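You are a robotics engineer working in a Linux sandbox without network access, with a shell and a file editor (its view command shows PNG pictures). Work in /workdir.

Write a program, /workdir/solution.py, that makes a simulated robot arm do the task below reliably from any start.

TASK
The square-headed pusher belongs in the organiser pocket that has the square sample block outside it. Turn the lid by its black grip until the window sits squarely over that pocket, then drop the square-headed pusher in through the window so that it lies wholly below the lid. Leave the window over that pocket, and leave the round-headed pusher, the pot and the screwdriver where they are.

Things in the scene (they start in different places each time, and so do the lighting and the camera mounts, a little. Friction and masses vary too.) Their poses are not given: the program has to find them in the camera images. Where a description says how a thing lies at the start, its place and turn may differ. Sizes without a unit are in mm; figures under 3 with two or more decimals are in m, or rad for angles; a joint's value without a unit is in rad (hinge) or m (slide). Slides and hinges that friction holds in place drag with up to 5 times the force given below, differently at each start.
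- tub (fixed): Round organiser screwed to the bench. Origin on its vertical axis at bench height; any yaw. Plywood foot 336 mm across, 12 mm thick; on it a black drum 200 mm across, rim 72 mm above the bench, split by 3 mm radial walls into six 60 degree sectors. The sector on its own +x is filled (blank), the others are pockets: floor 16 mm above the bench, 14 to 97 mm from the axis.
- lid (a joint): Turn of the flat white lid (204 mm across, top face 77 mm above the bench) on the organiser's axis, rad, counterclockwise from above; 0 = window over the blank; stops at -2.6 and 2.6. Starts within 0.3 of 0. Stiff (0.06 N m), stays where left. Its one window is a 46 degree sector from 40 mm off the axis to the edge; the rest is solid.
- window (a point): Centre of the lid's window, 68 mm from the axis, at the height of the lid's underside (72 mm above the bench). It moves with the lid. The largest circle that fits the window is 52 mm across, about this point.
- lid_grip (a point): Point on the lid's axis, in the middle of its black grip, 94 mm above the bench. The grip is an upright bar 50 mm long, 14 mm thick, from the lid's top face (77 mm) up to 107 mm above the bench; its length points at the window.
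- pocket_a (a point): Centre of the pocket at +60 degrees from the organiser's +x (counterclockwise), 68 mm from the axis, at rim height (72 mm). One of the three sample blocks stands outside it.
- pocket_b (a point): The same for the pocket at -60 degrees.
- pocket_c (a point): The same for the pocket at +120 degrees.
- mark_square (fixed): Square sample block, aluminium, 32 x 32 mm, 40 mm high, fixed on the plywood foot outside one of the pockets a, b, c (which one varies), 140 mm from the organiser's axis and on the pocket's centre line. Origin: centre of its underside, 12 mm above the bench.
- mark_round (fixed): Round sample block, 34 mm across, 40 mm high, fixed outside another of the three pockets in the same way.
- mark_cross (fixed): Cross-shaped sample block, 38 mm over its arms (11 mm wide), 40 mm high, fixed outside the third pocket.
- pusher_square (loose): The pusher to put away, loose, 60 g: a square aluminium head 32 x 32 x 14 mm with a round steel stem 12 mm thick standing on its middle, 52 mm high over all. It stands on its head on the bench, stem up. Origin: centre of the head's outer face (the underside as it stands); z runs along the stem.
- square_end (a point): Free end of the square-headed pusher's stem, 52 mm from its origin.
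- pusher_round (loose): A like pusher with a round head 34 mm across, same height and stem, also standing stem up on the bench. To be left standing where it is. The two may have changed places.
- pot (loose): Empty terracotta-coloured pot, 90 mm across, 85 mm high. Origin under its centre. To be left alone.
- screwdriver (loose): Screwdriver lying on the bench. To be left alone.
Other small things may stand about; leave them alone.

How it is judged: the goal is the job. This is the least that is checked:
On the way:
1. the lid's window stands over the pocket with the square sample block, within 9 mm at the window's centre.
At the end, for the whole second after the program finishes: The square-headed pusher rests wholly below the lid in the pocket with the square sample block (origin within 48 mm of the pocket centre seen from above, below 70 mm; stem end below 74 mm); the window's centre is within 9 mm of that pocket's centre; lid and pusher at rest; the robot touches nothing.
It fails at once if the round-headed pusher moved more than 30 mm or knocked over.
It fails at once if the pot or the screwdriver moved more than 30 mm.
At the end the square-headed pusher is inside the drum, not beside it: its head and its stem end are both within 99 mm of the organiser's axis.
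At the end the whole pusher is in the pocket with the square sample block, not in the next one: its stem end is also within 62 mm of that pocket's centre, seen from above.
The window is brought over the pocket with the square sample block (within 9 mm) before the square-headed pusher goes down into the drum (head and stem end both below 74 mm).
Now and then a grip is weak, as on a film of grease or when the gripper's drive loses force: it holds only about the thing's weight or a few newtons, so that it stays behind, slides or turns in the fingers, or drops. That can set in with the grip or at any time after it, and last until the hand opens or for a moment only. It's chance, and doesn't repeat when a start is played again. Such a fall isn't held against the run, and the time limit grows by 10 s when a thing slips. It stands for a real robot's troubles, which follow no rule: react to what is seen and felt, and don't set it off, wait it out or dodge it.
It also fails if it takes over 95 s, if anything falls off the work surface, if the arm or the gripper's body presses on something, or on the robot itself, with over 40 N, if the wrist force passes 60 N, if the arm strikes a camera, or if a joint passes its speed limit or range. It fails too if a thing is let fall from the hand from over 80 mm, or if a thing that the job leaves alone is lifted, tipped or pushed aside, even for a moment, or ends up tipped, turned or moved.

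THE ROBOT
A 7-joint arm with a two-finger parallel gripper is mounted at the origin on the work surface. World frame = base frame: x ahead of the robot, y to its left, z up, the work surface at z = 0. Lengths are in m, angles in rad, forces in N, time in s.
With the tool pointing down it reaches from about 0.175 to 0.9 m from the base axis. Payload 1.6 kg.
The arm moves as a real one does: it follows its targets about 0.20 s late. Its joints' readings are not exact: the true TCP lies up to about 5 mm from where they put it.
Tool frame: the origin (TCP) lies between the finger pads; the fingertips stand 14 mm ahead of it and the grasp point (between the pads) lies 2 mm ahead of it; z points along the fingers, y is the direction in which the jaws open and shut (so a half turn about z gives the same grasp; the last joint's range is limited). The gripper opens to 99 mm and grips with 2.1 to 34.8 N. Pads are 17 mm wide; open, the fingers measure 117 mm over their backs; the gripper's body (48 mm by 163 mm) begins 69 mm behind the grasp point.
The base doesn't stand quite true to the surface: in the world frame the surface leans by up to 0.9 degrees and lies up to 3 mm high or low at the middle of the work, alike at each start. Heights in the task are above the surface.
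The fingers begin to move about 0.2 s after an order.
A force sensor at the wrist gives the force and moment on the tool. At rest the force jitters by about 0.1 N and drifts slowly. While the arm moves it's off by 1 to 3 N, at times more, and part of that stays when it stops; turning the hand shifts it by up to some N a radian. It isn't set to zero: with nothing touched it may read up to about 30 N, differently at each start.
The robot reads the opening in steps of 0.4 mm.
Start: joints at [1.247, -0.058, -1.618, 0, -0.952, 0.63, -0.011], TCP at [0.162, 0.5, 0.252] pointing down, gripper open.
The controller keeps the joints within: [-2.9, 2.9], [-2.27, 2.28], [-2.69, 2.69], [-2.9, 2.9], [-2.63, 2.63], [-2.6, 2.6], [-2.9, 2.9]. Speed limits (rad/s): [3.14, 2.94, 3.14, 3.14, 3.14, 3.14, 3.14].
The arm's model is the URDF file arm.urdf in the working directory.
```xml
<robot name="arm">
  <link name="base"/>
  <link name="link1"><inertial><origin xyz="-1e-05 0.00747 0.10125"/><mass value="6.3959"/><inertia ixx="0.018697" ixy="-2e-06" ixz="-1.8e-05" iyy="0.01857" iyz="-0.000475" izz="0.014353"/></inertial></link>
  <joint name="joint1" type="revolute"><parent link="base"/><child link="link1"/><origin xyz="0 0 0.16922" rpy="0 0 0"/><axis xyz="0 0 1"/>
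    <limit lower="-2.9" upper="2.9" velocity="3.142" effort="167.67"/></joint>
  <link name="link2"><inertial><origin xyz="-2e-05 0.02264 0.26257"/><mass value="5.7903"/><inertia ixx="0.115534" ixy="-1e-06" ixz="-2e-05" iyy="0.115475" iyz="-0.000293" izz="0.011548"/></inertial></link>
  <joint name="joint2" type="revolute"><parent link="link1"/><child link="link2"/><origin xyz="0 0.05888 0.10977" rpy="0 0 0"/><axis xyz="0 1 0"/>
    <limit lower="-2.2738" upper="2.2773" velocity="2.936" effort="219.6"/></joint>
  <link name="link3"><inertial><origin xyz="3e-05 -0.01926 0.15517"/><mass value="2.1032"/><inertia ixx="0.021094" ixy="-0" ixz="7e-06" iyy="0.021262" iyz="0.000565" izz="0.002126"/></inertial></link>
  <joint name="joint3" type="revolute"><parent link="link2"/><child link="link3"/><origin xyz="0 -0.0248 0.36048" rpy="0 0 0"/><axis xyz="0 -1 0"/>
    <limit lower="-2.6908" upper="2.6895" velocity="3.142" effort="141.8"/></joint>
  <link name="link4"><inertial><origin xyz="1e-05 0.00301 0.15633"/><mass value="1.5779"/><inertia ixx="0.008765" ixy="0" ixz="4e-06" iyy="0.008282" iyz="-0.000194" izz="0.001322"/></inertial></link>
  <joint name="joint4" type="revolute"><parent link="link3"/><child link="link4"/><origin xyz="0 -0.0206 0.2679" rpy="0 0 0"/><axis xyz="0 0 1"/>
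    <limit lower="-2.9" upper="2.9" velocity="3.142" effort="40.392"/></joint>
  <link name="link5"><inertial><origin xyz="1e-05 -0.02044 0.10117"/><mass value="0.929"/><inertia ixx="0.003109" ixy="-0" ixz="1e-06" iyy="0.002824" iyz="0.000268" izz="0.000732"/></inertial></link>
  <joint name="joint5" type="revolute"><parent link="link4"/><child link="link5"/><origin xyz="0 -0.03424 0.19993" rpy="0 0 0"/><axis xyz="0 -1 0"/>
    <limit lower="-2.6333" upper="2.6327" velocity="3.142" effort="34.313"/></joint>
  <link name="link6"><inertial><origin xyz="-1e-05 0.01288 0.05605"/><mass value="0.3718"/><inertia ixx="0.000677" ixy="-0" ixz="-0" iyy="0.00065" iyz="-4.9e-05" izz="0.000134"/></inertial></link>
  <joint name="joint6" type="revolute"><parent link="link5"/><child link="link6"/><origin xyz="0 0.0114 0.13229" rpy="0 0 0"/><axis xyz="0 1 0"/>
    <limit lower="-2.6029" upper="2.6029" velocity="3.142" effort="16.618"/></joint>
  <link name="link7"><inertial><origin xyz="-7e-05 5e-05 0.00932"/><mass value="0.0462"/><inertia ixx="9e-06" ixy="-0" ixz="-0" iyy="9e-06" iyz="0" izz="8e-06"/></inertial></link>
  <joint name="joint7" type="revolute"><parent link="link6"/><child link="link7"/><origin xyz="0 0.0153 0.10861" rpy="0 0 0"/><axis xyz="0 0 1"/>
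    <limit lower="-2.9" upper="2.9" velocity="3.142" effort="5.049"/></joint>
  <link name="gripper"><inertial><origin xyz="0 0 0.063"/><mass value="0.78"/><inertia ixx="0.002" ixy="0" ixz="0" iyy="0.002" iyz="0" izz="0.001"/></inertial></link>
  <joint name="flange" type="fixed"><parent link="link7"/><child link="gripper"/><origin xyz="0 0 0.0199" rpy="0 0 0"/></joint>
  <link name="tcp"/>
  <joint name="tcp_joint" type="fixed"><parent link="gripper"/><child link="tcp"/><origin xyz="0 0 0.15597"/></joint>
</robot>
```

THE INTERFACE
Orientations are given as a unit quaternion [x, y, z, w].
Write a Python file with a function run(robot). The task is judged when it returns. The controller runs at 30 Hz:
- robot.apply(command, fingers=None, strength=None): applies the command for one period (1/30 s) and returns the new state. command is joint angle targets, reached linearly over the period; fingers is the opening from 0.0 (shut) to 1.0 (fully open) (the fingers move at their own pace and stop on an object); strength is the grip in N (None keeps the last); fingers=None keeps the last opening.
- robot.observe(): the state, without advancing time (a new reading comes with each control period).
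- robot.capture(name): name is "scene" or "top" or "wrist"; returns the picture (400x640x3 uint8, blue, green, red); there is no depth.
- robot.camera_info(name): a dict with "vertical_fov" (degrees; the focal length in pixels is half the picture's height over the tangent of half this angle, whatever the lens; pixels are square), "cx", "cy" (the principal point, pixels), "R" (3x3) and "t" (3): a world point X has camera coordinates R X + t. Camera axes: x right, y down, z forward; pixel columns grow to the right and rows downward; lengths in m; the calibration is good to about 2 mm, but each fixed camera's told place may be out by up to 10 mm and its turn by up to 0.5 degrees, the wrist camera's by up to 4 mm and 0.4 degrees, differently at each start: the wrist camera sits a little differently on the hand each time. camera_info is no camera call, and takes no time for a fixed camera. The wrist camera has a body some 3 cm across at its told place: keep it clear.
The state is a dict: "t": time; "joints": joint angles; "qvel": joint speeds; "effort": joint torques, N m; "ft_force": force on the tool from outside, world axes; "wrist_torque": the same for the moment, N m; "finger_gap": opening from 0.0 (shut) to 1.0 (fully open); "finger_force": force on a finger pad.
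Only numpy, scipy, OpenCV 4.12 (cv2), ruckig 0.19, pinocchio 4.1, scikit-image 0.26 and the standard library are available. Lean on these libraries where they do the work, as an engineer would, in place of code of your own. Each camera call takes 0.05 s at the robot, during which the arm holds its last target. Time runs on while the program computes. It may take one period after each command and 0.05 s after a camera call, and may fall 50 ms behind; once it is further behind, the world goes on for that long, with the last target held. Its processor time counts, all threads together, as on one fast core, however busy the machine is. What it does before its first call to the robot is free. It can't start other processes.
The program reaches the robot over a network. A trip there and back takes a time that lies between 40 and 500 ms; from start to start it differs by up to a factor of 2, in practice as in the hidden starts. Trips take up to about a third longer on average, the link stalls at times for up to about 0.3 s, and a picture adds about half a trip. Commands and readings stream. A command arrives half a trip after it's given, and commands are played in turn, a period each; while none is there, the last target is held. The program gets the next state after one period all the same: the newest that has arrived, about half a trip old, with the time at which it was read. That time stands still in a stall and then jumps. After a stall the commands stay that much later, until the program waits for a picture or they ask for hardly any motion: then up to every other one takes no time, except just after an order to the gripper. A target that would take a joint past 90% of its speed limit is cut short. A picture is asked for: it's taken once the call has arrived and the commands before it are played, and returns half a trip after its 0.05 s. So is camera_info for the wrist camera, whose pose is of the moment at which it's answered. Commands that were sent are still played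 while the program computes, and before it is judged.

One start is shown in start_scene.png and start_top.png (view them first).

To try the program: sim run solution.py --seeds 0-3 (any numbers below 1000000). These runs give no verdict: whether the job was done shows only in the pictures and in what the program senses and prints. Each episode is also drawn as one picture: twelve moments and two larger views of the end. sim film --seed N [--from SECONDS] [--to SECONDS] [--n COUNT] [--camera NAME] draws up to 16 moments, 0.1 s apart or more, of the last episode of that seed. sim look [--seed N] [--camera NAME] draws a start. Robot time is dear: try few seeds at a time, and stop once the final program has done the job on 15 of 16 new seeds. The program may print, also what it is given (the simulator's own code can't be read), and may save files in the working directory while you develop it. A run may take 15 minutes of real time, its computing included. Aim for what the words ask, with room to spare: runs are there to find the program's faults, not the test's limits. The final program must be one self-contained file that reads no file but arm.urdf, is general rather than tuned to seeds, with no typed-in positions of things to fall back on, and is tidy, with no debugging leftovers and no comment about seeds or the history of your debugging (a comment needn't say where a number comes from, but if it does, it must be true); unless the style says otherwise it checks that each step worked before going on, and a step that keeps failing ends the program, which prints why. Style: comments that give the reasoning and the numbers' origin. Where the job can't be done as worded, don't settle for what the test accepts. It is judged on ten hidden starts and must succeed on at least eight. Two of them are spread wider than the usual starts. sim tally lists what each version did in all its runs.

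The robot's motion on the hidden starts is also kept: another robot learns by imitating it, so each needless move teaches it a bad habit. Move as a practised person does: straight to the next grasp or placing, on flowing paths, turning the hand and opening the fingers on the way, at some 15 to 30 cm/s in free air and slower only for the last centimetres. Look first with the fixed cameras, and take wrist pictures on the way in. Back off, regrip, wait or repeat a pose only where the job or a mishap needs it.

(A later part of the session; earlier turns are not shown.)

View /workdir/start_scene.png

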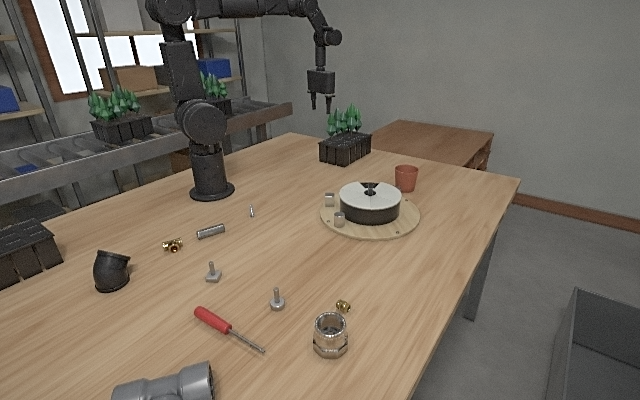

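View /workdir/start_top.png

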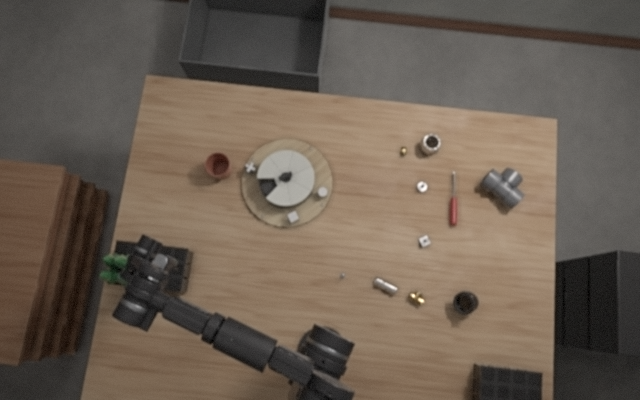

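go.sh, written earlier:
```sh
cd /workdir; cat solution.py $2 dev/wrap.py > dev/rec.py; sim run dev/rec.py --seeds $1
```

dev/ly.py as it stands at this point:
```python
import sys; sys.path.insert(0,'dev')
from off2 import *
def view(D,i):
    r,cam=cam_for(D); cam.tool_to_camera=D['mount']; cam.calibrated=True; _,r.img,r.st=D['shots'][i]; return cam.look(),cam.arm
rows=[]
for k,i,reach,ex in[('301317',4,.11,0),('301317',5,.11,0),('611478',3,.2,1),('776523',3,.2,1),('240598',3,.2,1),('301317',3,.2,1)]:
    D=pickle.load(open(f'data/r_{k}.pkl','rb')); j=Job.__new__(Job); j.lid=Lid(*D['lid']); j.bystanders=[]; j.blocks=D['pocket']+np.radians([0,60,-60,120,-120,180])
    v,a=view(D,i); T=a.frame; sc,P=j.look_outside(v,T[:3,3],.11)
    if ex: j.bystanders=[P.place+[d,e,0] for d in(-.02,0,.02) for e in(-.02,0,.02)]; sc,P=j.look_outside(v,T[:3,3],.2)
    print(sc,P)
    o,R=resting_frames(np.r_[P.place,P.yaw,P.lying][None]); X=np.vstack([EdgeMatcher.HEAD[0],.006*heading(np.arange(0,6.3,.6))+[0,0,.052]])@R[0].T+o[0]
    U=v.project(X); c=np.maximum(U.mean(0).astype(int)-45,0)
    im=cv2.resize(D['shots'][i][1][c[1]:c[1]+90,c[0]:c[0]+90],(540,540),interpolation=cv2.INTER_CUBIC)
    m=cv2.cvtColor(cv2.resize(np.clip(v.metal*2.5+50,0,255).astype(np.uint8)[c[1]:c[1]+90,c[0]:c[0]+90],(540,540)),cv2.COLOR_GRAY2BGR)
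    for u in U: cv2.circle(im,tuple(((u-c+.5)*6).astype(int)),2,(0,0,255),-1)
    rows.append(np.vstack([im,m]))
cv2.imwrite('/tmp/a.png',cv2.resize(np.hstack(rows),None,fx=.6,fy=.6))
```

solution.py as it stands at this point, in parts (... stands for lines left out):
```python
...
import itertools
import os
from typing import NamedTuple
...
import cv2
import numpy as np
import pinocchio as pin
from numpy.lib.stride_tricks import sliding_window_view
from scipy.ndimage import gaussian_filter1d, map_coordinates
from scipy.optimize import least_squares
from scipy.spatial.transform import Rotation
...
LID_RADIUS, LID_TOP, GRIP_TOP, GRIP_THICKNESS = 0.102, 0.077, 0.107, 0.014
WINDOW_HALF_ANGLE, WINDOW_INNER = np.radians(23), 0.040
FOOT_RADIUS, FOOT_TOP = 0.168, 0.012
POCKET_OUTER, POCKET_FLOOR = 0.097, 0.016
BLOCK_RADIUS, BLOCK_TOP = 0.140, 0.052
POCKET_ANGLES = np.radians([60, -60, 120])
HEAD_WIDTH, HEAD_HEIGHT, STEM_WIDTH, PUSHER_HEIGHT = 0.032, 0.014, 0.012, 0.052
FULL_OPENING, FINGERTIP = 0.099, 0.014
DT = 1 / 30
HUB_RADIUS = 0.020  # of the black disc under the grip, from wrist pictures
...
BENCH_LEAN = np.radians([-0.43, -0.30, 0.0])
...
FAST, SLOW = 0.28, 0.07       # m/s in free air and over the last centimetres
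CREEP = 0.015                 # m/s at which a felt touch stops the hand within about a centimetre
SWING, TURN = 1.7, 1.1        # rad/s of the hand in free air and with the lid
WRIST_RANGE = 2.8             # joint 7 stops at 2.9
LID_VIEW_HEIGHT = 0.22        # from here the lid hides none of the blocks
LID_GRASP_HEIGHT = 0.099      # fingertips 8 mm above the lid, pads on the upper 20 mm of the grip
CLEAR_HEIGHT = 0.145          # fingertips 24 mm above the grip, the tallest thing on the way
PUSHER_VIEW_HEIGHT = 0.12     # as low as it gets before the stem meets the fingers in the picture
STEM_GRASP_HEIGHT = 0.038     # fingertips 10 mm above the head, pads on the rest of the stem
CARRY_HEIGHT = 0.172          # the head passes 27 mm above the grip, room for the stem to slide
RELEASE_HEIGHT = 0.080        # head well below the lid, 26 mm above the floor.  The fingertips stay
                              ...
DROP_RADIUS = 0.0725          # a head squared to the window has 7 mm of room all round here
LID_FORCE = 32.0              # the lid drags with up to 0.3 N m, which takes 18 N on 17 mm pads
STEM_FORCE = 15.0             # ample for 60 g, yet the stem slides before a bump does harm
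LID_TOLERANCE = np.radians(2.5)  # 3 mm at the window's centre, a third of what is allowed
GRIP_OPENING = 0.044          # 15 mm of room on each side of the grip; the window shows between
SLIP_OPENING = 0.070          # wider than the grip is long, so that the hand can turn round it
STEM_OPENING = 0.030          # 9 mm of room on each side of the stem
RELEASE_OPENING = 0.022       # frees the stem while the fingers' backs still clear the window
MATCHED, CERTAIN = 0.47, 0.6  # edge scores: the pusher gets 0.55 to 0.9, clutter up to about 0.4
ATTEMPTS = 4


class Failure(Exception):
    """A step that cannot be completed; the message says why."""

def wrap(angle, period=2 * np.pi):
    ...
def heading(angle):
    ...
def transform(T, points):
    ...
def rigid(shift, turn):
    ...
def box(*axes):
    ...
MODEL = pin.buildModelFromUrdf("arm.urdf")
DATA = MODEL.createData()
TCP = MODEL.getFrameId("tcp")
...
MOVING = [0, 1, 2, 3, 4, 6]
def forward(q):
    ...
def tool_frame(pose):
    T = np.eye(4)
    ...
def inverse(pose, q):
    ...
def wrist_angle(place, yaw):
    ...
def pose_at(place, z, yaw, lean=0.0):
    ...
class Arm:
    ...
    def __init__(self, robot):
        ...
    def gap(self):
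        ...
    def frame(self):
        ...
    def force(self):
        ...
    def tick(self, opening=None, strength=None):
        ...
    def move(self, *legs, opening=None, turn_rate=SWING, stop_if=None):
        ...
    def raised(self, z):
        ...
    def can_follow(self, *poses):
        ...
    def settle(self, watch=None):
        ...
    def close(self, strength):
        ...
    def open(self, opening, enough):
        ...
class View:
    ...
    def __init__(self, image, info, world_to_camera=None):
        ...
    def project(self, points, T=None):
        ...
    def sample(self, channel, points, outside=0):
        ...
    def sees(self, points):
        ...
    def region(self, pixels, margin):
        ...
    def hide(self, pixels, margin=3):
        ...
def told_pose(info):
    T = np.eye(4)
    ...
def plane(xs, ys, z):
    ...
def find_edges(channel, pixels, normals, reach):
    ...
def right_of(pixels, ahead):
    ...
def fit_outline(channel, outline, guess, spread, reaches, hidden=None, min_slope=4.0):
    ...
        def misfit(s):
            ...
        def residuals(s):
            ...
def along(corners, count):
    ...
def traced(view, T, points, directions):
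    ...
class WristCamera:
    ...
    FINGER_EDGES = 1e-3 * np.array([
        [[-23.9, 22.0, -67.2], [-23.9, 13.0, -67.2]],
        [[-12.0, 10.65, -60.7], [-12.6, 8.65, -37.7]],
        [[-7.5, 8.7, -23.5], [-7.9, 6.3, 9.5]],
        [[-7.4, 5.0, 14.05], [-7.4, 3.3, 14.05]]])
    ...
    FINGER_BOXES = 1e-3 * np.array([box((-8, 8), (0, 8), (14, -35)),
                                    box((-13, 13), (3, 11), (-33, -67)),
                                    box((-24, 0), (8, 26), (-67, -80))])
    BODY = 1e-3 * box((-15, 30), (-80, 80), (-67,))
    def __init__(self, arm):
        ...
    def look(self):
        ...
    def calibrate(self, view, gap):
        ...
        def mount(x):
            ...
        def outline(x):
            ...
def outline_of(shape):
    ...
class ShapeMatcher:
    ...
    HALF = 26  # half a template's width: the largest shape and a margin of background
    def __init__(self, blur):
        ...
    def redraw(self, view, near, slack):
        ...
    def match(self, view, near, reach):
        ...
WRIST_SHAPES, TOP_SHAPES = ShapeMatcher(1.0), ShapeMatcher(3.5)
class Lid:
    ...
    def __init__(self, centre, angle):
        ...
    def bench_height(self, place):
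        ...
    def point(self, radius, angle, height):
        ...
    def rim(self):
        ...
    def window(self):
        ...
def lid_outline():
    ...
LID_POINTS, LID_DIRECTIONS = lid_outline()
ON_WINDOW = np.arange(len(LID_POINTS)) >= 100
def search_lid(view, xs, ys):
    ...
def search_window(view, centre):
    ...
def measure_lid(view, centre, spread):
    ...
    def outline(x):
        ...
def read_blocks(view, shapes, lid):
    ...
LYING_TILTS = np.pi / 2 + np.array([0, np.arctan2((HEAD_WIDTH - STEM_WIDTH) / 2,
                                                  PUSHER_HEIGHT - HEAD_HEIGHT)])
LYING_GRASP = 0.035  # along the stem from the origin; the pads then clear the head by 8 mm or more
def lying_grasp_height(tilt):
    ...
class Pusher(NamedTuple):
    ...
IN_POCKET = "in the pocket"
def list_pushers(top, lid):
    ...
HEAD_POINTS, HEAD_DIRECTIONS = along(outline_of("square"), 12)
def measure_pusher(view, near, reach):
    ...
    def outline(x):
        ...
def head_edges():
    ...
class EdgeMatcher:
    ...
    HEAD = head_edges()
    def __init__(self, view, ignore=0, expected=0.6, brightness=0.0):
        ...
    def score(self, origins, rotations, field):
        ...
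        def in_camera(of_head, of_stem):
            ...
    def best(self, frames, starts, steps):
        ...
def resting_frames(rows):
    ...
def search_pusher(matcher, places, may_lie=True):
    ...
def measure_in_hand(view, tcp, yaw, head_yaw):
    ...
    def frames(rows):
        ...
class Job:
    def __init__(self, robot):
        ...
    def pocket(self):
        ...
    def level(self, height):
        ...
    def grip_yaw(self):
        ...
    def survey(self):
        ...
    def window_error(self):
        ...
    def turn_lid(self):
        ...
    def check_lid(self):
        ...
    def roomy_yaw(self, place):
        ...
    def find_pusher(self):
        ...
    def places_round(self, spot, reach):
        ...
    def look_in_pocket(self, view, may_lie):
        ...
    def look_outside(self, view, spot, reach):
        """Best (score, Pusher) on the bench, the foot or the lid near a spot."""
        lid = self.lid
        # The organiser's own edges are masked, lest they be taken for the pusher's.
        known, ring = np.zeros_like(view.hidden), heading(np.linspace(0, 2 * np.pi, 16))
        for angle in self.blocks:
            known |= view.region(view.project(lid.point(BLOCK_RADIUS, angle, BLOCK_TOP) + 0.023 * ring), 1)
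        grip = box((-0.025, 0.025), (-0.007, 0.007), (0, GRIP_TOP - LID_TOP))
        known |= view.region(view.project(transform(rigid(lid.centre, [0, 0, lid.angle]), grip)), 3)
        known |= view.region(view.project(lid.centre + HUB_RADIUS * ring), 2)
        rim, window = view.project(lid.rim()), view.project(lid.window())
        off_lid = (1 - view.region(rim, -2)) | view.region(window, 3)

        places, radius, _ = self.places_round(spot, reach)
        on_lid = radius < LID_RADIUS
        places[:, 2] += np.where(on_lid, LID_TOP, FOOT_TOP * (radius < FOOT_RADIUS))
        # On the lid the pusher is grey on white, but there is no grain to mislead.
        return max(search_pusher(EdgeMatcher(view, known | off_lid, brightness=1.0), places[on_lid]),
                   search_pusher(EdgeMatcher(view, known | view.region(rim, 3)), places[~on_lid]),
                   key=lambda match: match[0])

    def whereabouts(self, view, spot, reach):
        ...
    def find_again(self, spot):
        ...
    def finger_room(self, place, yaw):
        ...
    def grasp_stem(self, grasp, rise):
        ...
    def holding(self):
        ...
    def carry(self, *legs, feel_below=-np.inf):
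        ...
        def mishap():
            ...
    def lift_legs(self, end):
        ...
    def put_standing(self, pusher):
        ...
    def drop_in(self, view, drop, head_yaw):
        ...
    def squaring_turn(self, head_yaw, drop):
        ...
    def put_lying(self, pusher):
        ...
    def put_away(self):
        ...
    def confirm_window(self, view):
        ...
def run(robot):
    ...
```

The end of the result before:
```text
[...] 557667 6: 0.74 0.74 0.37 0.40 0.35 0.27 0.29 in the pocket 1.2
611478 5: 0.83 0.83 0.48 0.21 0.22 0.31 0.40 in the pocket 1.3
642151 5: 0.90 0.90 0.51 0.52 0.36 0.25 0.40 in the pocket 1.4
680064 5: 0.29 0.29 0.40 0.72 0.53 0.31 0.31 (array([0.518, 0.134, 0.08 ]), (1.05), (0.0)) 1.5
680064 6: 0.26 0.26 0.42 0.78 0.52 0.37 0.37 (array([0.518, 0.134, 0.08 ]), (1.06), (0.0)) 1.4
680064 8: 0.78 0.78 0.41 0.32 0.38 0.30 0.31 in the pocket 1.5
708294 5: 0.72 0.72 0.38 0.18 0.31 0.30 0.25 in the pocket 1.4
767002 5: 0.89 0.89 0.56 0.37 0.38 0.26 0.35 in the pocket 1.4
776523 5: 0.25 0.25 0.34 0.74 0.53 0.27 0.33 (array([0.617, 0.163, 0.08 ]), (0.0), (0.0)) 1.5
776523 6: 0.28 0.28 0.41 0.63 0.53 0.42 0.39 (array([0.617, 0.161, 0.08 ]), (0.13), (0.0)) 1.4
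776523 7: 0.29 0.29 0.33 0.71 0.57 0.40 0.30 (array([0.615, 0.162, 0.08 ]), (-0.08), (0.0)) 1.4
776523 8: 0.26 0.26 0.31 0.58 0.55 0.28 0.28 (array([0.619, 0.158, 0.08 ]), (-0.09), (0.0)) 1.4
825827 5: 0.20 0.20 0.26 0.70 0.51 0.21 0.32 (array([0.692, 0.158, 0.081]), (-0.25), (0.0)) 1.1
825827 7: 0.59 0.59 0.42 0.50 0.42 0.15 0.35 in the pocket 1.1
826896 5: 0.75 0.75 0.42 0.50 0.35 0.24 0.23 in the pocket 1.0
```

```bash
cd /workdir; cat > dev/wh2.py <<'E'
exec(open('dev/ly.py').read().split('rows=[]')[0])
oi=EdgeMatcher.__init__; osr=S.search_pusher
T=[('523924',5),('523924',6),('523924',7),('680064',5),('680064',6),('776523',5),('776523',6),('776523',7),('776523',8),('825827',5)]
Fa=[('271170',4),('271170',5),('642151',5),('825827',7),('826896',5),('440530',5),('301316',5),('240598',6)]
S.CERTAIN=-1
for br in(0.15,.25,.4,.6,1.):
    def init(s,v,ig=0,expected=.6,brightness=0): oi(s,v,ig,expected,br if brightness==1 else brightness); s.lid=brightness==1
    EdgeMatcher.__init__=init; S.search_pusher=lambda m,p,*a: osr(m,p) if m.lid else (-1,None)
    print(br,end=' ')
    for L in(T,Fa):
        o=[]
        for k,i in L:
            D=pickle.load(open(f'data/r_{k}.pkl','rb')); j=Job.__new__(Job); j.lid=Lid(*D['lid']); j.bystanders=[]; j.blocks=D['pocket']+np.radians([0,60,-60,120,-120,180])
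            v,a=view(D,i); sc,P=j.look_outside(v,a.frame[:3,3]-.045*a.frame[:3,0],.1); o.append(sc)
            if br==1 and L is Fa: print(k,v.project(P.place).round(),end='')
        print(np.round(o,2),end=' ')
    print()
E
python3 dev/wh2.py
```

```text
0.15 [0.47 0.46 0.57 0.56 0.71 0.5  0.46 0.51 0.49 0.59] [0.4  0.41 0.35 0.27 0.33 0.3  0.26 0.3 ] 
0.25 [0.5  0.5  0.59 0.59 0.73 0.55 0.49 0.55 0.5  0.61] [0.44 0.45 0.37 0.29 0.35 0.32 0.29 0.33] 
0.4 [0.54 0.54 0.62 0.64 0.75 0.61 0.47 0.6  0.52 0.64] [0.5  0.51 0.42 0.33 0.4  0.34 0.34 0.37] 
0.6 [0.58 0.58 0.65 0.68 0.77 0.67 0.55 0.66 0.54 0.66] [0.55 0.56 0.46 0.4  0.44 0.38 0.4  0.41] 
1.0 [0.62 0.61 0.68 0.72 0.78 0.74 0.63 0.71 0.58 0.7 ] 271170 [320. 100.]271170 [320.  51.]642151 [240.  85.]825827 [296.  98.]826896 [364. 150.]440530 [277. 152.]301316 [322.  88.]240598 [352. 118.][0.61 0.62 0.52 0.5  0.5  0.47 0.47 0.46]
```

```bash
cd /workdir; sed -i 's/known | off_lid, brightness=1.0/known | off_lid, brightness=0.3/; s/the pusher gets 0.55 to 0.9, clutter up to about 0.4/the pusher gets 0.5 to 0.9, clutter up to about 0.45/' solution.py; bash dev/go.sh 4,18 dev/hook_drop.py;  bash dev/go.sh 2 dev/hook_lid.py; cat solution.py; awk 'length>100' solution.py | wc -l
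```

```text
seed 4: ran (28.14 s, 0.9 s of it while the program computed)
  peaks (forces smoothed over 0.04 s; joint_speed as a share of its limit): {'wrist_N': 7.62, 'joint_speed': 0.54}
  printed:
      read_blocks (264.2, 0.037)
      read_blocks (265.2, 0.108)
      measure_pusher (array([ 0.5438, -0.236 ,  0.0049]), 1.31)
    HOOK drop at 0.13
    the pusher did not come along or slipped out; looking for it
      best (0.09, array([0.4832, 0.0319, 0.0191, 1.2174, 0.    ]))
      best (0.09, array([0.4832, 0.0319, 0.0191, 1.2174, 0.    ]))
      best (0.12, array([0.5086, 0.0419, 0.0192, 3.5736, 1.5708]))
      best (0.18, array([0.5323, 0.0292, 0.0804, 0.2487, 0.    ]))
      best (0.19, array([0.4987, 0.022 , 0.0802, 2.8405, 1.8281]))
      best (0.35, array([ 0.4875, -0.1106,  0.0042,  1.0472,  0.    ]))
      best (0.74, array([ 0.5215, -0.1226,  0.0045,  5.7727,  1.5708]))
      best (0.68, array([0.5178, 0.0425, 0.0192, 1.4792, 0.    ]))
    done: the pusher is in the square block's pocket, with the window over it
    key 301317 t 26.4 lid err 0.07 lid [0.5206 0.1141 0.0794] Fmax [6.9 5.5 5.8] pics 6
seed 18: ran (29.13 s, 0.38 s of it while the program computed)
  peaks (forces smoothed over 0.04 s; joint_speed as a share of its limit): {'wrist_N': 9.24, 'joint_speed': 0.35}
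  printed:
      read_blocks (345.9, 0.029)
      read_blocks (346.5, 0.118)
      measure_pusher (array([ 0.53  , -0.4124,  0.0067]), 0.2)
    HOOK drop at 0.19
    the pusher did not come along or slipped out; looking for it
      best (0.0, array([ 0.533 ,  0.1746,  0.019 , -0.2487,  0.    ]))
      best (0.0, array([ 0.533 ,  0.1746,  0.019 , -0.2487,  0.    ]))
      best (0.0, array([ 0.533 ,  0.1746,  0.019 , -0.2487,  1.5708]))
      best (0.8, array([ 0.554 , -0.1851,  0.0058,  0.1309,  0.    ]))
      best (0.58, array([ 0.0019,  0.0038,  0.03  , -0.0393]))
      best (0.61, array([0.005 , 0.0078, 0.05  , 0.    ]))
      best (0.76, array([0.5942, 0.169 , 0.0193, 1.3483, 0.    ]))
    done: the pusher is in the square block's pocket, with the window over it
    key 244906 t 27.3 lid err 0.55 lid [0.5199 0.1953 0.0803] Fmax [ 6.9 11.2  9.2] pics 7
seed 4 drawn, picture: /workdir/pics/film_42_4.png
seed 18 drawn, picture: /workdir/pics/film_42_18.png
2 run
seed 2: ran (31.17 s, 0.66 s of it while the program computed)
  peaks (forces smoothed over 0.04 s; joint_speed as a share of its limit): {'wrist_N': 7.98, 'joint_speed': 0.54}
  printed:
      read_blocks (151.0, 0.024)
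      read_blocks (152.6, 0.091)
      measure_pusher (array([ 0.5499, -0.247 ,  0.0056]), 0.68)
    HOOK topple 1 [0.5877 0.1784 0.0031]
    the pusher did not come along or slipped out; looking for it
      best (0.24, array([0.4667, 0.151 , 0.0186, 0.5236, 0.    ]))
      best (0.24, array([0.4667, 0.151 , 0.0186, 0.5236, 0.    ]))
      best (0.33, array([0.4593, 0.1692, 0.0184, 1.165 , 1.8281]))
      best (0.62, array([ 0.6159,  0.1618,  0.0804, -0.0785,  0.    ]))
      best (0.26, array([0.6751, 0.1786, 0.0155, 0.3011, 0.    ]))
      best (0.27, array([0.6191, 0.231 , 0.0148, 3.8877, 1.5708]))
      best (0.62, array([ 0.0004,  0.0014,  0.015 , -0.0393]))
      best (0.78, array([0.4657, 0.1798, 0.0184, 1.1781, 0.    ]))
    done: the pusher is in the square block's pocket, with the window over it
    key 776523 t 29.4 lid err -0.33 lid [0.5325 0.1497 0.0808] Fmax [6.9 9.9 6.7] pics 8
seed 2 drawn, picture: /workdir/pics/film_43_2.png
1 run
"""Turn the organiser's lid to the pocket marked by the square block and put the square pusher in.

The top camera gives a first idea of where things are, good to a centimetre or two.  Whatever is
gripped is then measured on the way in with the wrist camera, by fitting the outlines given in the
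task to the picture.  The wrist camera's mount is corrected from the fingers it sees, so these
measurements are relative to the real hand and the arm's own few millimetres of error drop out.

Lengths are in m, angles in rad.  A hand pose is (x, y, z, yaw, lean): yaw is the heading of the
tool's x axis, lean tips the hand's body towards that heading, and at lean 0 the tool points down.
"""
import itertools
import os
from typing import NamedTuple

# All threads' time is charged, so more of them gain nothing.  (Read when numpy is first loaded.)
os.environ.setdefault("OPENBLAS_NUM_THREADS", "1")

import cv2
import numpy as np
import pinocchio as pin
from numpy.lib.stride_tricks import sliding_window_view
from scipy.ndimage import gaussian_filter1d, map_coordinates
from scipy.optimize import least_squares
from scipy.spatial.transform import Rotation

cv2.setNumThreads(1)

# ---- Sizes from the task description; heights are above the bench ----
LID_RADIUS, LID_TOP, GRIP_TOP, GRIP_THICKNESS = 0.102, 0.077, 0.107, 0.014
WINDOW_HALF_ANGLE, WINDOW_INNER = np.radians(23), 0.040
FOOT_RADIUS, FOOT_TOP = 0.168, 0.012
POCKET_OUTER, POCKET_FLOOR = 0.097, 0.016
BLOCK_RADIUS, BLOCK_TOP = 0.140, 0.052
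POCKET_ANGLES = np.radians([60, -60, 120])
HEAD_WIDTH, HEAD_HEIGHT, STEM_WIDTH, PUSHER_HEIGHT = 0.032, 0.014, 0.012, 0.052
FULL_OPENING, FINGERTIP = 0.099, 0.014
DT = 1 / 30
HUB_RADIUS = 0.020  # of the black disc under the grip, from wrist pictures
# The bench leans alike at each start.  Its turn about x and y, from wrist pictures of the lid:
BENCH_LEAN = np.radians([-0.43, -0.30, 0.0])

# ---- Choices ----
FAST, SLOW = 0.28, 0.07       # m/s in free air and over the last centimetres
CREEP = 0.015                 # m/s at which a felt touch stops the hand within about a centimetre
SWING, TURN = 1.7, 1.1        # rad/s of the hand in free air and with the lid
WRIST_RANGE = 2.8             # joint 7 stops at 2.9
LID_VIEW_HEIGHT = 0.22        # from here the lid hides none of the blocks
LID_GRASP_HEIGHT = 0.099      # fingertips 8 mm above the lid, pads on the upper 20 mm of the grip
CLEAR_HEIGHT = 0.145          # fingertips 24 mm above the grip, the tallest thing on the way
PUSHER_VIEW_HEIGHT = 0.12     # as low as it gets before the stem meets the fingers in the picture
STEM_GRASP_HEIGHT = 0.038     # fingertips 10 mm above the head, pads on the rest of the stem
CARRY_HEIGHT = 0.172          # the head passes 27 mm above the grip, room for the stem to slide
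RELEASE_HEIGHT = 0.080        # head well below the lid, 26 mm above the floor.  The fingertips stay
                              # about as high as the stem will stand, so that they cannot ram a
                              # pusher that has slipped out on the way down.
DROP_RADIUS = 0.0725          # a head squared to the window has 7 mm of room all round here
LID_FORCE = 32.0              # the lid drags with up to 0.3 N m, which takes 18 N on 17 mm pads
STEM_FORCE = 15.0             # ample for 60 g, yet the stem slides before a bump does harm
LID_TOLERANCE = np.radians(2.5)  # 3 mm at the window's centre, a third of what is allowed
GRIP_OPENING = 0.044          # 15 mm of room on each side of the grip; the window shows between
SLIP_OPENING = 0.070          # wider than the grip is long, so that the hand can turn round it
STEM_OPENING = 0.030          # 9 mm of room on each side of the stem
RELEASE_OPENING = 0.022       # frees the stem while the fingers' backs still clear the window
MATCHED, CERTAIN = 0.47, 0.6  # edge scores: the pusher gets 0.5 to 0.9, clutter up to about 0.45
ATTEMPTS = 4


class Failure(Exception):
    """A step that cannot be completed; the message says why."""


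def wrap(angle, period=2 * np.pi):
    return (angle + period / 2) % period - period / 2


def heading(angle):
    """Horizontal unit vector(s) at the given angle(s)."""
    return np.stack([np.cos(angle), np.sin(angle), np.zeros_like(angle)], -1)


def transform(T, points):
    return cv2.transform(np.asarray(points, float).reshape(-1, 1, 3), T[:3]).reshape(points.shape)


def rigid(shift, turn):
    return pin.SE3(pin.exp3(np.asarray(turn, float)), np.asarray(shift, float)).homogeneous


def box(*axes):
    """Every combination of the axes' values, one to a row."""
    return np.array(list(itertools.product(*axes)))


# ======================================== Kinematics ========================================

MODEL = pin.buildModelFromUrdf("arm.urdf")
DATA = MODEL.createData()
TCP = MODEL.getFrameId("tcp")
# Joint 6 is parallel to joint 5 and is left at its start value.  That makes the solution unique,
# so a turn of the hand moves joint 7 alone and the other joints' errors cannot shift the TCP.
MOVING = [0, 1, 2, 3, 4, 6]


def forward(q):
    pin.framesForwardKinematics(MODEL, DATA, np.asarray(q))
    return DATA.oMf[TCP].homogeneous


def tool_frame(pose):
    T = np.eye(4)
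    T[:3, :3] = pin.rpy.rpyToMatrix(np.pi, pose[4], pose[3])
    T[:3, 3] = pose[:3]
    return T


def inverse(pose, q):
    """Joint angles near q that put the hand at the pose (Newton steps)."""
    goal, q = tool_frame(pose), q.copy()
    for _ in range(30):
        T = forward(q)
        error = np.r_[goal[:3, 3] - T[:3, 3], pin.log3(goal[:3, :3] @ T[:3, :3].T)]
        if np.abs(error).max() < 1e-5:
            if np.all(np.abs(q) < MODEL.upperPositionLimit - 0.02):
                return q
            break
        J = pin.computeFrameJacobian(MODEL, DATA, q, TCP, pin.LOCAL_WORLD_ALIGNED)[:, MOVING]
        q[MOVING] += np.linalg.solve(J.T @ J + 1e-6 * np.eye(6), J.T @ error)
    raise Failure(f"the arm cannot reach {np.round(pose, 3)}")


def wrist_angle(place, yaw):
    """Joint 7 for an upright hand at this place and yaw (to 0.01: the arm is all but planar)."""
    return np.arctan2(place[1], place[0]) - np.pi - yaw


def pose_at(place, z, yaw, lean=0.0):
    return np.array([place[0], place[1], z, yaw, lean])


# ========================================== Motion ==========================================

class Arm:
    """Flowing Cartesian moves and gripper orders over the delayed link."""

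    def __init__(self, robot):
        self.robot = robot
        self.state = robot.observe()
        self.q = np.array(self.state["joints"])
        T = forward(self.q)
        self.pose = pose_at(T[:2, 3], T[2, 3], wrist_angle(T[:2, 3], 0.0) - self.q[6])
        self.pose[3] += wrap(np.arctan2(T[1, 0], T[0, 0]) - self.pose[3])

    @property
    def gap(self):
        return self.state["finger_gap"] * FULL_OPENING

    @property
    def frame(self):
        """The tool frame as last read."""
        return forward(self.state["joints"])

    @property
    def force(self):
        """Wrist force in the tool frame, where the sensor's offset stays the same."""
        return self.frame[:3, :3].T @ self.state["ft_force"]

    def tick(self, opening=None, strength=None):
        fingers = None if opening is None else opening / FULL_OPENING
        self.state = self.robot.apply(self.q, fingers=fingers, strength=strength)

    def move(self, *legs, opening=None, turn_rate=SWING, stop_if=None):
        """Follow the legs, each (pose, speed), in one motion; False if stop_if cut it short.

        The straight legs are smoothed over half a second, which rounds the corners by about a
        centimetre and gives gentle starts and stops.
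        """
        kernel = np.hanning(17)[1:-1]
        kernel /= kernel.sum()
        corners, times = [self.pose], [0.0]
        for pose, speed in legs:
            step = pose - corners[-1]
            # A lean swings the whole arm, so it is made at half the rate of a turn.
            times.append(times[-1] + max(np.linalg.norm(step[:3]) / speed,
                                         np.abs(step[3:] * [1, 2]).max() / turn_rate, 1e-3))
            corners.append(pose)
        ticks = np.arange(DT, times[-1] + DT, DT)
        path = np.column_stack([np.interp(ticks, times, axis) for axis in np.transpose(corners)])
        recent = np.tile(self.pose, (len(kernel), 1))
        completed, i, end = True, 0, len(path)
        while i < end + len(kernel) - 1:
            if completed and stop_if and stop_if():
                completed, end = False, min(max(i, 1), end)
            recent = np.vstack([recent[1:], path[min(i, end - 1)]])
            self.pose = kernel @ recent
            self.q = inverse(self.pose, self.q)
            self.tick(opening if i == 0 else None)
            i += 1
        return completed

    def raised(self, z):
        """The present pose made upright and, if it is lower, raised to z."""
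        return pose_at(self.pose, max(self.pose[2], z), self.pose[3])

    def can_follow(self, *poses):
        """Whether straight legs through these poses stay within the arm's reach and ranges."""
        q = self.q
        try:
            for start, end in zip((self.pose, *poses), poses):
                for pose in np.linspace(start, end, 12):
                    q = inverse(pose, q)
        except Failure:
            return False
        return True

    def settle(self, watch=None):
        """Hold until the readings show the arm all but there.  They are half a trip old, and
        whatever is ordered next takes another half, so by then it has arrived."""
        goal = forward(self.q)[:3, 3]
        for _ in range(45):
            if watch:
                watch()
            if (np.linalg.norm(self.frame[:3, 3] - goal) < 0.004
                    and abs(self.state["joints"][6] - self.q[6]) < 0.02):
                return
            self.tick()

    def close(self, strength):
        """Shut the fingers and return the gap at which they stop."""
        start = self.gap
        self.tick(0.0, strength)
        since, last = self.state["t"], self.gap
        for _ in range(90):
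            self.tick()
            if abs(self.gap - last) > 0.0006:
                since, last = self.state["t"], self.gap
            elif self.gap < start - 0.002 and self.state["t"] - since > 0.1:
                break
        return self.gap

    def open(self, opening, enough):
        """Open the fingers, and return as soon as the gap has reached `enough`."""
        self.tick(opening)
        for _ in range(90):
            if self.gap >= enough:
                return
            self.tick()
        raise Failure("the fingers do not open")


# ========================================== Cameras ==========================================

class View:
    """A picture with its calibration.  `hidden` marks pixels to be ignored, such as the hand's."""

    def __init__(self, image, info, world_to_camera=None):
        self.image = image.astype(np.float32)
        self.focal = image.shape[0] / 2 / np.tan(np.radians(info["vertical_fov"]) / 2)
        self.centre = np.array([info["cx"], info["cy"]])
        self.T = told_pose(info) if world_to_camera is None else world_to_camera
        self.hidden = np.zeros(image.shape[:2], np.uint8)
        # Blue parts the white lid both from wood and from the black drum.
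        self.blue = np.ascontiguousarray(self.image[..., 0])
        # Blue less the share of red that wood has is zero on wood, lit or shaded, and high on
        # the neutral grey of upward-facing metal.  (Upright metal faces mirror the wood.)
< truncated lines 323-1009 >
...y_yaw(place)), FAST),
                         opening=STEM_OPENING)
                pusher = measure_pusher(self.camera.look(), place, 0.02)
                if pusher:
                    self.bystanders = self.candidates[:k] + self.candidates[k + 1:2]
                    return pusher
        raise Failure("the square-headed pusher is not to be seen")

    def places_round(self, spot, reach):
        """A 4 mm grid on the bench within reach of a spot, with radii and headings from the window."""
        steps = np.arange(-reach, reach, 0.004)
        places = plane(spot[0] + steps, spot[1] + steps, 0.0).reshape(-1, 3)
        places = places[np.hypot(*(places[:, :2] - spot[:2]).T) < reach]
        for other in self.bystanders:
            places = places[np.hypot(*(places - other)[:, :2].T) > 0.02]
        places[:, 2] = self.lid.bench_height(places)
        dx, dy = (places - self.lid.centre)[:, :2].T
        return places, np.hypot(dx, dy), wrap(np.arctan2(dy, dx) - self.lid.angle)

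    def look_in_pocket(self, view, may_lie):
        """Score of the best match for the pusher on the pocket's floor, seen through the window."""
        places, radius, angle = self.places_round(self.lid.point(0.06, self.lid.angle, 0), 0.045)
        inside = (radius < POCKET_OUTER) & (np.abs(angle) < np.radians(30))
        matcher = EdgeMatcher(view, 1 - view.region(view.project(self.lid.window()), -2), brightness=0.25)
        return search_pusher(matcher, places[inside] + [0, 0, POCKET_FLOOR], may_lie)[0]

    def look_outside(self, view, spot, reach):
        """Best (score, Pusher) on the bench, the foot or the lid near a spot."""
        lid = self.lid
        # The organiser's own edges are masked, lest they be taken for the pusher's.
        known, ring = np.zeros_like(view.hidden), heading(np.linspace(0, 2 * np.pi, 16))
        for angle in self.blocks:
            known |= view.region(view.project(lid.point(BLOCK_RADIUS, angle, BLOCK_TOP) + 0.023 * ring), 1)
        grip = box((-0.025, 0.025), (-0.007, 0.007), (0, GRIP_TOP - LID_TOP))
        known |= view.region(view.project(transform(rigid(lid.centre, [0, 0, lid.angle]), grip)), 3)
        known |= view.region(view.project(lid.centre + HUB_RADIUS * ring), 2)
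        rim, window = view.project(lid.rim()), view.project(lid.window())
        off_lid = (1 - view.region(rim, -2)) | view.region(window, 3)

        places, radius, _ = self.places_round(spot, reach)
        on_lid = radius < LID_RADIUS
        places[:, 2] += np.where(on_lid, LID_TOP, FOOT_TOP * (radius < FOOT_RADIUS))
        # On the lid the pusher is grey on white, but there is no grain to mislead.
        return max(search_pusher(EdgeMatcher(view, known | off_lid, brightness=0.3), places[on_lid]),
                   search_pusher(EdgeMatcher(view, known | view.region(rim, 3)), places[~on_lid]),
                   key=lambda match: match[0])

    def whereabouts(self, view, spot, reach):
        """IN_POCKET, or the Pusher if it is outside near the spot, or None if it is not seen."""
        # A pusher above the window, or stuck in it, also looks a little like one in the pocket, so
        # only a plain match spares the slower comparison with every other pose.
        if self.look_in_pocket(view, False) > CERTAIN:
            return IN_POCKET
        inside = self.look_in_pocket(view, True)
        outside, pusher = self.look_outside(view, spot, reach)
        if max(inside, outside) < MATCHED:
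            return None
        return IN_POCKET if inside > outside else pusher

    def find_again(self, spot):
        """Look for the pusher round the spot where it left the hand: (picture, whereabouts)."""
        arm, lid = self.arm, self.lid
        outward = np.arctan2(*(spot - lid.centre)[1::-1])
        for attempt in range(ATTEMPTS):
            # The camera sits 81 mm behind the fingers; this puts the spot in the clear middle of
            # its picture.  Later looks are from higher up and from other sides of the spot.
            yaw = self.roomy_yaw(spot)
            stand = spot + 0.045 * heading(yaw)
            if attempt:
                stand += 0.04 * heading(outward + 2 * np.pi / 3 * (attempt - 1))
            arm.move((arm.raised(self.level(CARRY_HEIGHT - 0.01)), FAST),
                     (pose_at(stand, self.level(CARRY_HEIGHT + 0.03 * attempt), yaw), FAST),
                     opening=RELEASE_OPENING)
            view = self.camera.look()
            found = self.whereabouts(view, spot, 0.1 + 0.03 * attempt)
            if found is not None:
                return view, found
        raise Failure("the pusher left the hand and is not to be seen, in the pocket or outside")

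    # ---- Moving the pusher ----

    def finger_room(self, place, yaw):
        """Clearance of the opened fingers at a place from the things that stand round it."""
        lid = self.lid
        if place[2] > self.level(LID_TOP / 2):
            things = [(lid.point(r, lid.angle, 0), 0.008) for r in np.linspace(-0.02, 0.02, 5)]
        else:
            things = [(lid.centre, LID_RADIUS)] + [(other, 0.017) for other in self.bystanders]
            things += [(lid.point(BLOCK_RADIUS, angle, 0), 0.02) for angle in self.blocks]
        corners = box((-0.008, 0.008), np.array([-1, 1]) * (STEM_OPENING / 2 + 0.009), (0,))
        corners = transform(rigid(place, [0, 0, yaw]), corners)
        return min(np.hypot(*(corners - centre)[:, :2].T).min() - radius for centre, radius in things)

    def grasp_stem(self, grasp, rise):
        """Come down on the stem, slowly over the last `rise`, and grip it.  False if that fails."""
        arm, above = self.arm, grasp + [0, 0, rise, 0, 0]
        legs = [(above, FAST), (grasp, SLOW)]
        if np.hypot(*(above - arm.pose)[:2]) > 0.02 or abs(above[3] - arm.pose[3]) > 0.3:
            # Any real sideways travel or turn is made above whatever stands there.
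            z = min(arm.pose[2], max(above[2], self.level(CLEAR_HEIGHT)))
            legs.insert(0, (pose_at(above, z, above[3]), FAST))
        arm.move(*legs, opening=STEM_OPENING)
        for _ in range(ATTEMPTS):
            if abs(arm.close(STEM_FORCE) - STEM_WIDTH) > 0.003:
                break
            if arm.state["finger_force"] > STEM_FORCE / 2:
                return True
            print("the grip on the stem is weak; gripping again")
            arm.open(RELEASE_OPENING, RELEASE_OPENING - 0.004)
        arm.open(STEM_OPENING, min(arm.gap + 0.004, STEM_OPENING - 0.002))
        return False

    def holding(self):
        return self.arm.gap > STEM_WIDTH - 0.003

    def carry(self, *legs, feel_below=-np.inf):
        """Move with the pusher.  Returns the spot where it was lost or met something, else None.

        Touch is heeded only below the given height, from where it is safe to let go.
        """
        arm, rest, trail, spots = self.arm, self.arm.force, [], []

        def mishap():
            trail.append(arm.frame[:3, 3])
            # Motion alone upsets the sensor by up to 3 N, at times more; the stem slides at 20 or so.
            touched = trail[-1][2] < feel_below and np.linalg.norm(arm.force - rest) > 14
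            if touched or not self.holding():
                # A stem takes some time to slide out, so it lands short of where the gap shows it.
                spots.append(trail[max(len(trail) - 5, 0)])
            return bool(spots)

        arm.move(*legs, stop_if=mishap)
        arm.settle(watch=mishap)
        return spots[0] if spots else None

    def lift_legs(self, end):
        """Straight up clear of whatever stands near, then over the lid at carrying height."""
        start, height = self.arm.pose, self.level(CARRY_HEIGHT)
        partway = 0.7 * start + 0.3 * end
        return [(pose_at(start, height - 0.025, start[3]), FAST),
                (pose_at(partway, height, partway[3]), FAST), (pose_at(end, height, end[3]), FAST)]

    def put_standing(self, pusher):
        """Take the pusher by its stem and drop it in, head squared to the window.

        Returns the spot where it left the hand, or was left, if that was not as planned.
        """
        arm, lid, place = self.arm, self.lid, pusher.place
        # The present yaw does unless the pusher has come to stand close to something.
        yaws = self.roomy_yaw(place) + np.radians(15) * np.array(sorted(range(-12, 13), key=abs))
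        yaws = [yaw for yaw in yaws if abs(wrist_angle(place, yaw)) < WRIST_RANGE]
        yaw = max(yaws, key=lambda yaw: min(self.finger_room(place, yaw), 0.005))
        if self.finger_room(place, yaw) < 0:
            raise Failure("there is no room for the fingers round the pusher")
        if not self.grasp_stem(pose_at(place, place[2] + STEM_GRASP_HEIGHT, yaw),
                               PUSHER_HEIGHT + FINGERTIP + 0.01 - STEM_GRASP_HEIGHT):
            return place

        drop = lid.point(DROP_RADIUS, lid.angle, RELEASE_HEIGHT)
        turn = self.squaring_turn(pusher.yaw, drop)
        lost_at = self.carry(*self.lift_legs(pose_at(drop, 0, yaw + turn)))
        if lost_at is not None:
            return lost_at
        view = self.camera.look()
        if not self.holding():
            return drop
        return self.drop_in(view, drop, pusher.yaw + turn)

    def drop_in(self, view, drop, head_yaw):
        """Lower the head through the window, allowing for how it is seen to sit, and let go."""
        arm, tcp, yaw = self.arm, self.arm.frame[:3, 3], self.arm.pose[3]
        seen = measure_in_hand(view, tcp, yaw, head_yaw)
        head, swing, spin = seen or (tcp - [0, 0, STEM_GRASP_HEIGHT - HEAD_HEIGHT / 2], 0.0, 0.0)
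        # A real swing is undone by leaning the hand; a small one is only the picture's noise.
        pose = pose_at(drop, drop[2], yaw + self.squaring_turn(head_yaw + spin, drop),
                       -swing if abs(swing) > 0.12 else 0.0)
        offset = tool_frame(pose)[:3, :3] @ tool_frame(arm.pose)[:3, :3].T @ (head - tcp)
        pose[:2] -= offset[:2]
        level = self.lid.bench_height(drop) + LID_TOP + HEAD_HEIGHT / 2 - offset[2]
        before, entered = (np.r_[pose[:2], max(level + dz, pose[2]), pose[3:]] for dz in (0.012, -0.012))
        # A head that was not made out enters slowly enough to be stopped by touch.
        lost_at = self.carry((before, FAST), (entered, SLOW if seen else CREEP), (pose, SLOW),
                             feel_below=before[2])
        arm.open(RELEASE_OPENING, STEM_WIDTH + 0.004)
        return lost_at

    def squaring_turn(self, head_yaw, drop):
        """The least turn of the hand that squares the head to the window and that joint 7 allows."""
        turn = wrap(self.lid.angle - head_yaw, np.pi / 2)
        while abs(angle := wrist_angle(drop, self.arm.pose[3] + turn)) > WRIST_RANGE + 0.05:
            turn += np.sign(angle) * np.pi / 2
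        return turn

    def put_lying(self, pusher):
        """Take a toppled pusher across its stem and tip it in head first.

        Flat, it is as long as the window.  So its stem is pointed at the lid's axis and the hand
        leans outwards until the head hangs in the window; let go, it slides off the lid's edge.
        Returns the spot where it left the hand, or was left, if that was not as planned.
        """
        arm, lid, place = self.arm, self.lid, pusher.place
        if self.finger_room(place, pusher.yaw) < -0.003:
            raise Failure("the pusher has toppled where the fingers have no room")
        axis, lean = lying_grasp_height(pusher.tilt), np.radians(38)
        tips = max(axis - 0.009, 0.004)  # the fingertips reach round the stem but not to the ground
        ahead = FINGERTIP + tips - axis  # of the stem's axis from the TCP
        # With the stem held here, the head is 8 mm from the drum's wall and the fingertips are
        # just above the lid.
        held = lid.point(0.05, lid.angle, LID_TOP + 0.015)
        tcp = held + ahead * (np.sin(lean) * heading(lid.angle) + [0, 0, np.cos(lean)])
        plans = []
        for flip, laps in itertools.product(range(-3, 4), (-1, 0, 1)):
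            yaw = wrap(pusher.yaw - arm.pose[3]) + arm.pose[3] + flip * np.pi
            turn = wrap(lid.angle + np.pi - pusher.yaw) + laps * 2 * np.pi
            grasp = pose_at(place, place[2] + FINGERTIP + tips, yaw)
            release = pose_at(tcp, tcp[2], yaw + turn, lean if flip % 2 else -lean)
            plans.append((abs(yaw - arm.pose[3]) + abs(turn), grasp, release))
        for _, grasp, release in sorted(plans, key=lambda plan: plan[0]):
            over = release + [0, 0, 0.05, 0, 0]
            if (max(abs(wrist_angle(p, p[3])) for p in (grasp, release)) < np.pi
                    and arm.can_follow(grasp, pose_at(over, self.level(CARRY_HEIGHT), over[3]), over, release)):
                break
        else:
            raise Failure("the wrist cannot bring the toppled pusher to the window")
        if not self.grasp_stem(grasp, 0.045):
            return place
        lost_at = self.carry(*self.lift_legs(release), (over, FAST), (release, SLOW))
        arm.open(RELEASE_OPENING, STEM_WIDTH + 0.006)
        return lost_at

    def put_away(self):
        """Put the pusher in, fetching it again if it gets away.  Returns the picture that shows it
        in the pocket."""
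        arm, found = self.arm, self.find_pusher()
        for _ in range(ATTEMPTS):
            spot = self.put_lying(found) if found.tilt else self.put_standing(found)
            if spot is None:
                # Withdraw upwards; from there the camera sees into the pocket.
                arm.move((arm.pose + [0, 0, 0.04, 0, 0], FAST),
                         (arm.raised(self.level(CARRY_HEIGHT)), FAST))
                view, spot = self.camera.look(), self.lid.point(DROP_RADIUS, self.lid.angle, 0)
                found = self.whereabouts(view, spot, 0.06)
            else:
                print("the pusher did not come along or slipped out; looking for it")
                found = None
            if found is None:
                view, found = self.find_again(spot)
            if found is IN_POCKET:
                return view
        raise Failure("the pusher keeps getting away from the fingers")

    def confirm_window(self, view):
        """Turn the lid back if the last picture shows that it has been knocked round."""
        self.lid = measure_lid(view, self.lid.centre, 0.001) or self.lid
        if abs(self.window_error()) > 2 * LID_TOLERANCE:
            print("the lid has been moved; turning it back")
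            self.turn_lid()
            self.arm.move((self.arm.raised(self.level(CLEAR_HEIGHT)), FAST))
            self.arm.settle()


def run(robot):
    try:
        job = Job(robot)
        job.survey()
        job.turn_lid()
        job.confirm_window(job.put_away())
        print("done: the pusher is in the square block's pocket, with the window over it")
    except Failure as reason:
        print(f"stopped: {reason}")
20
```

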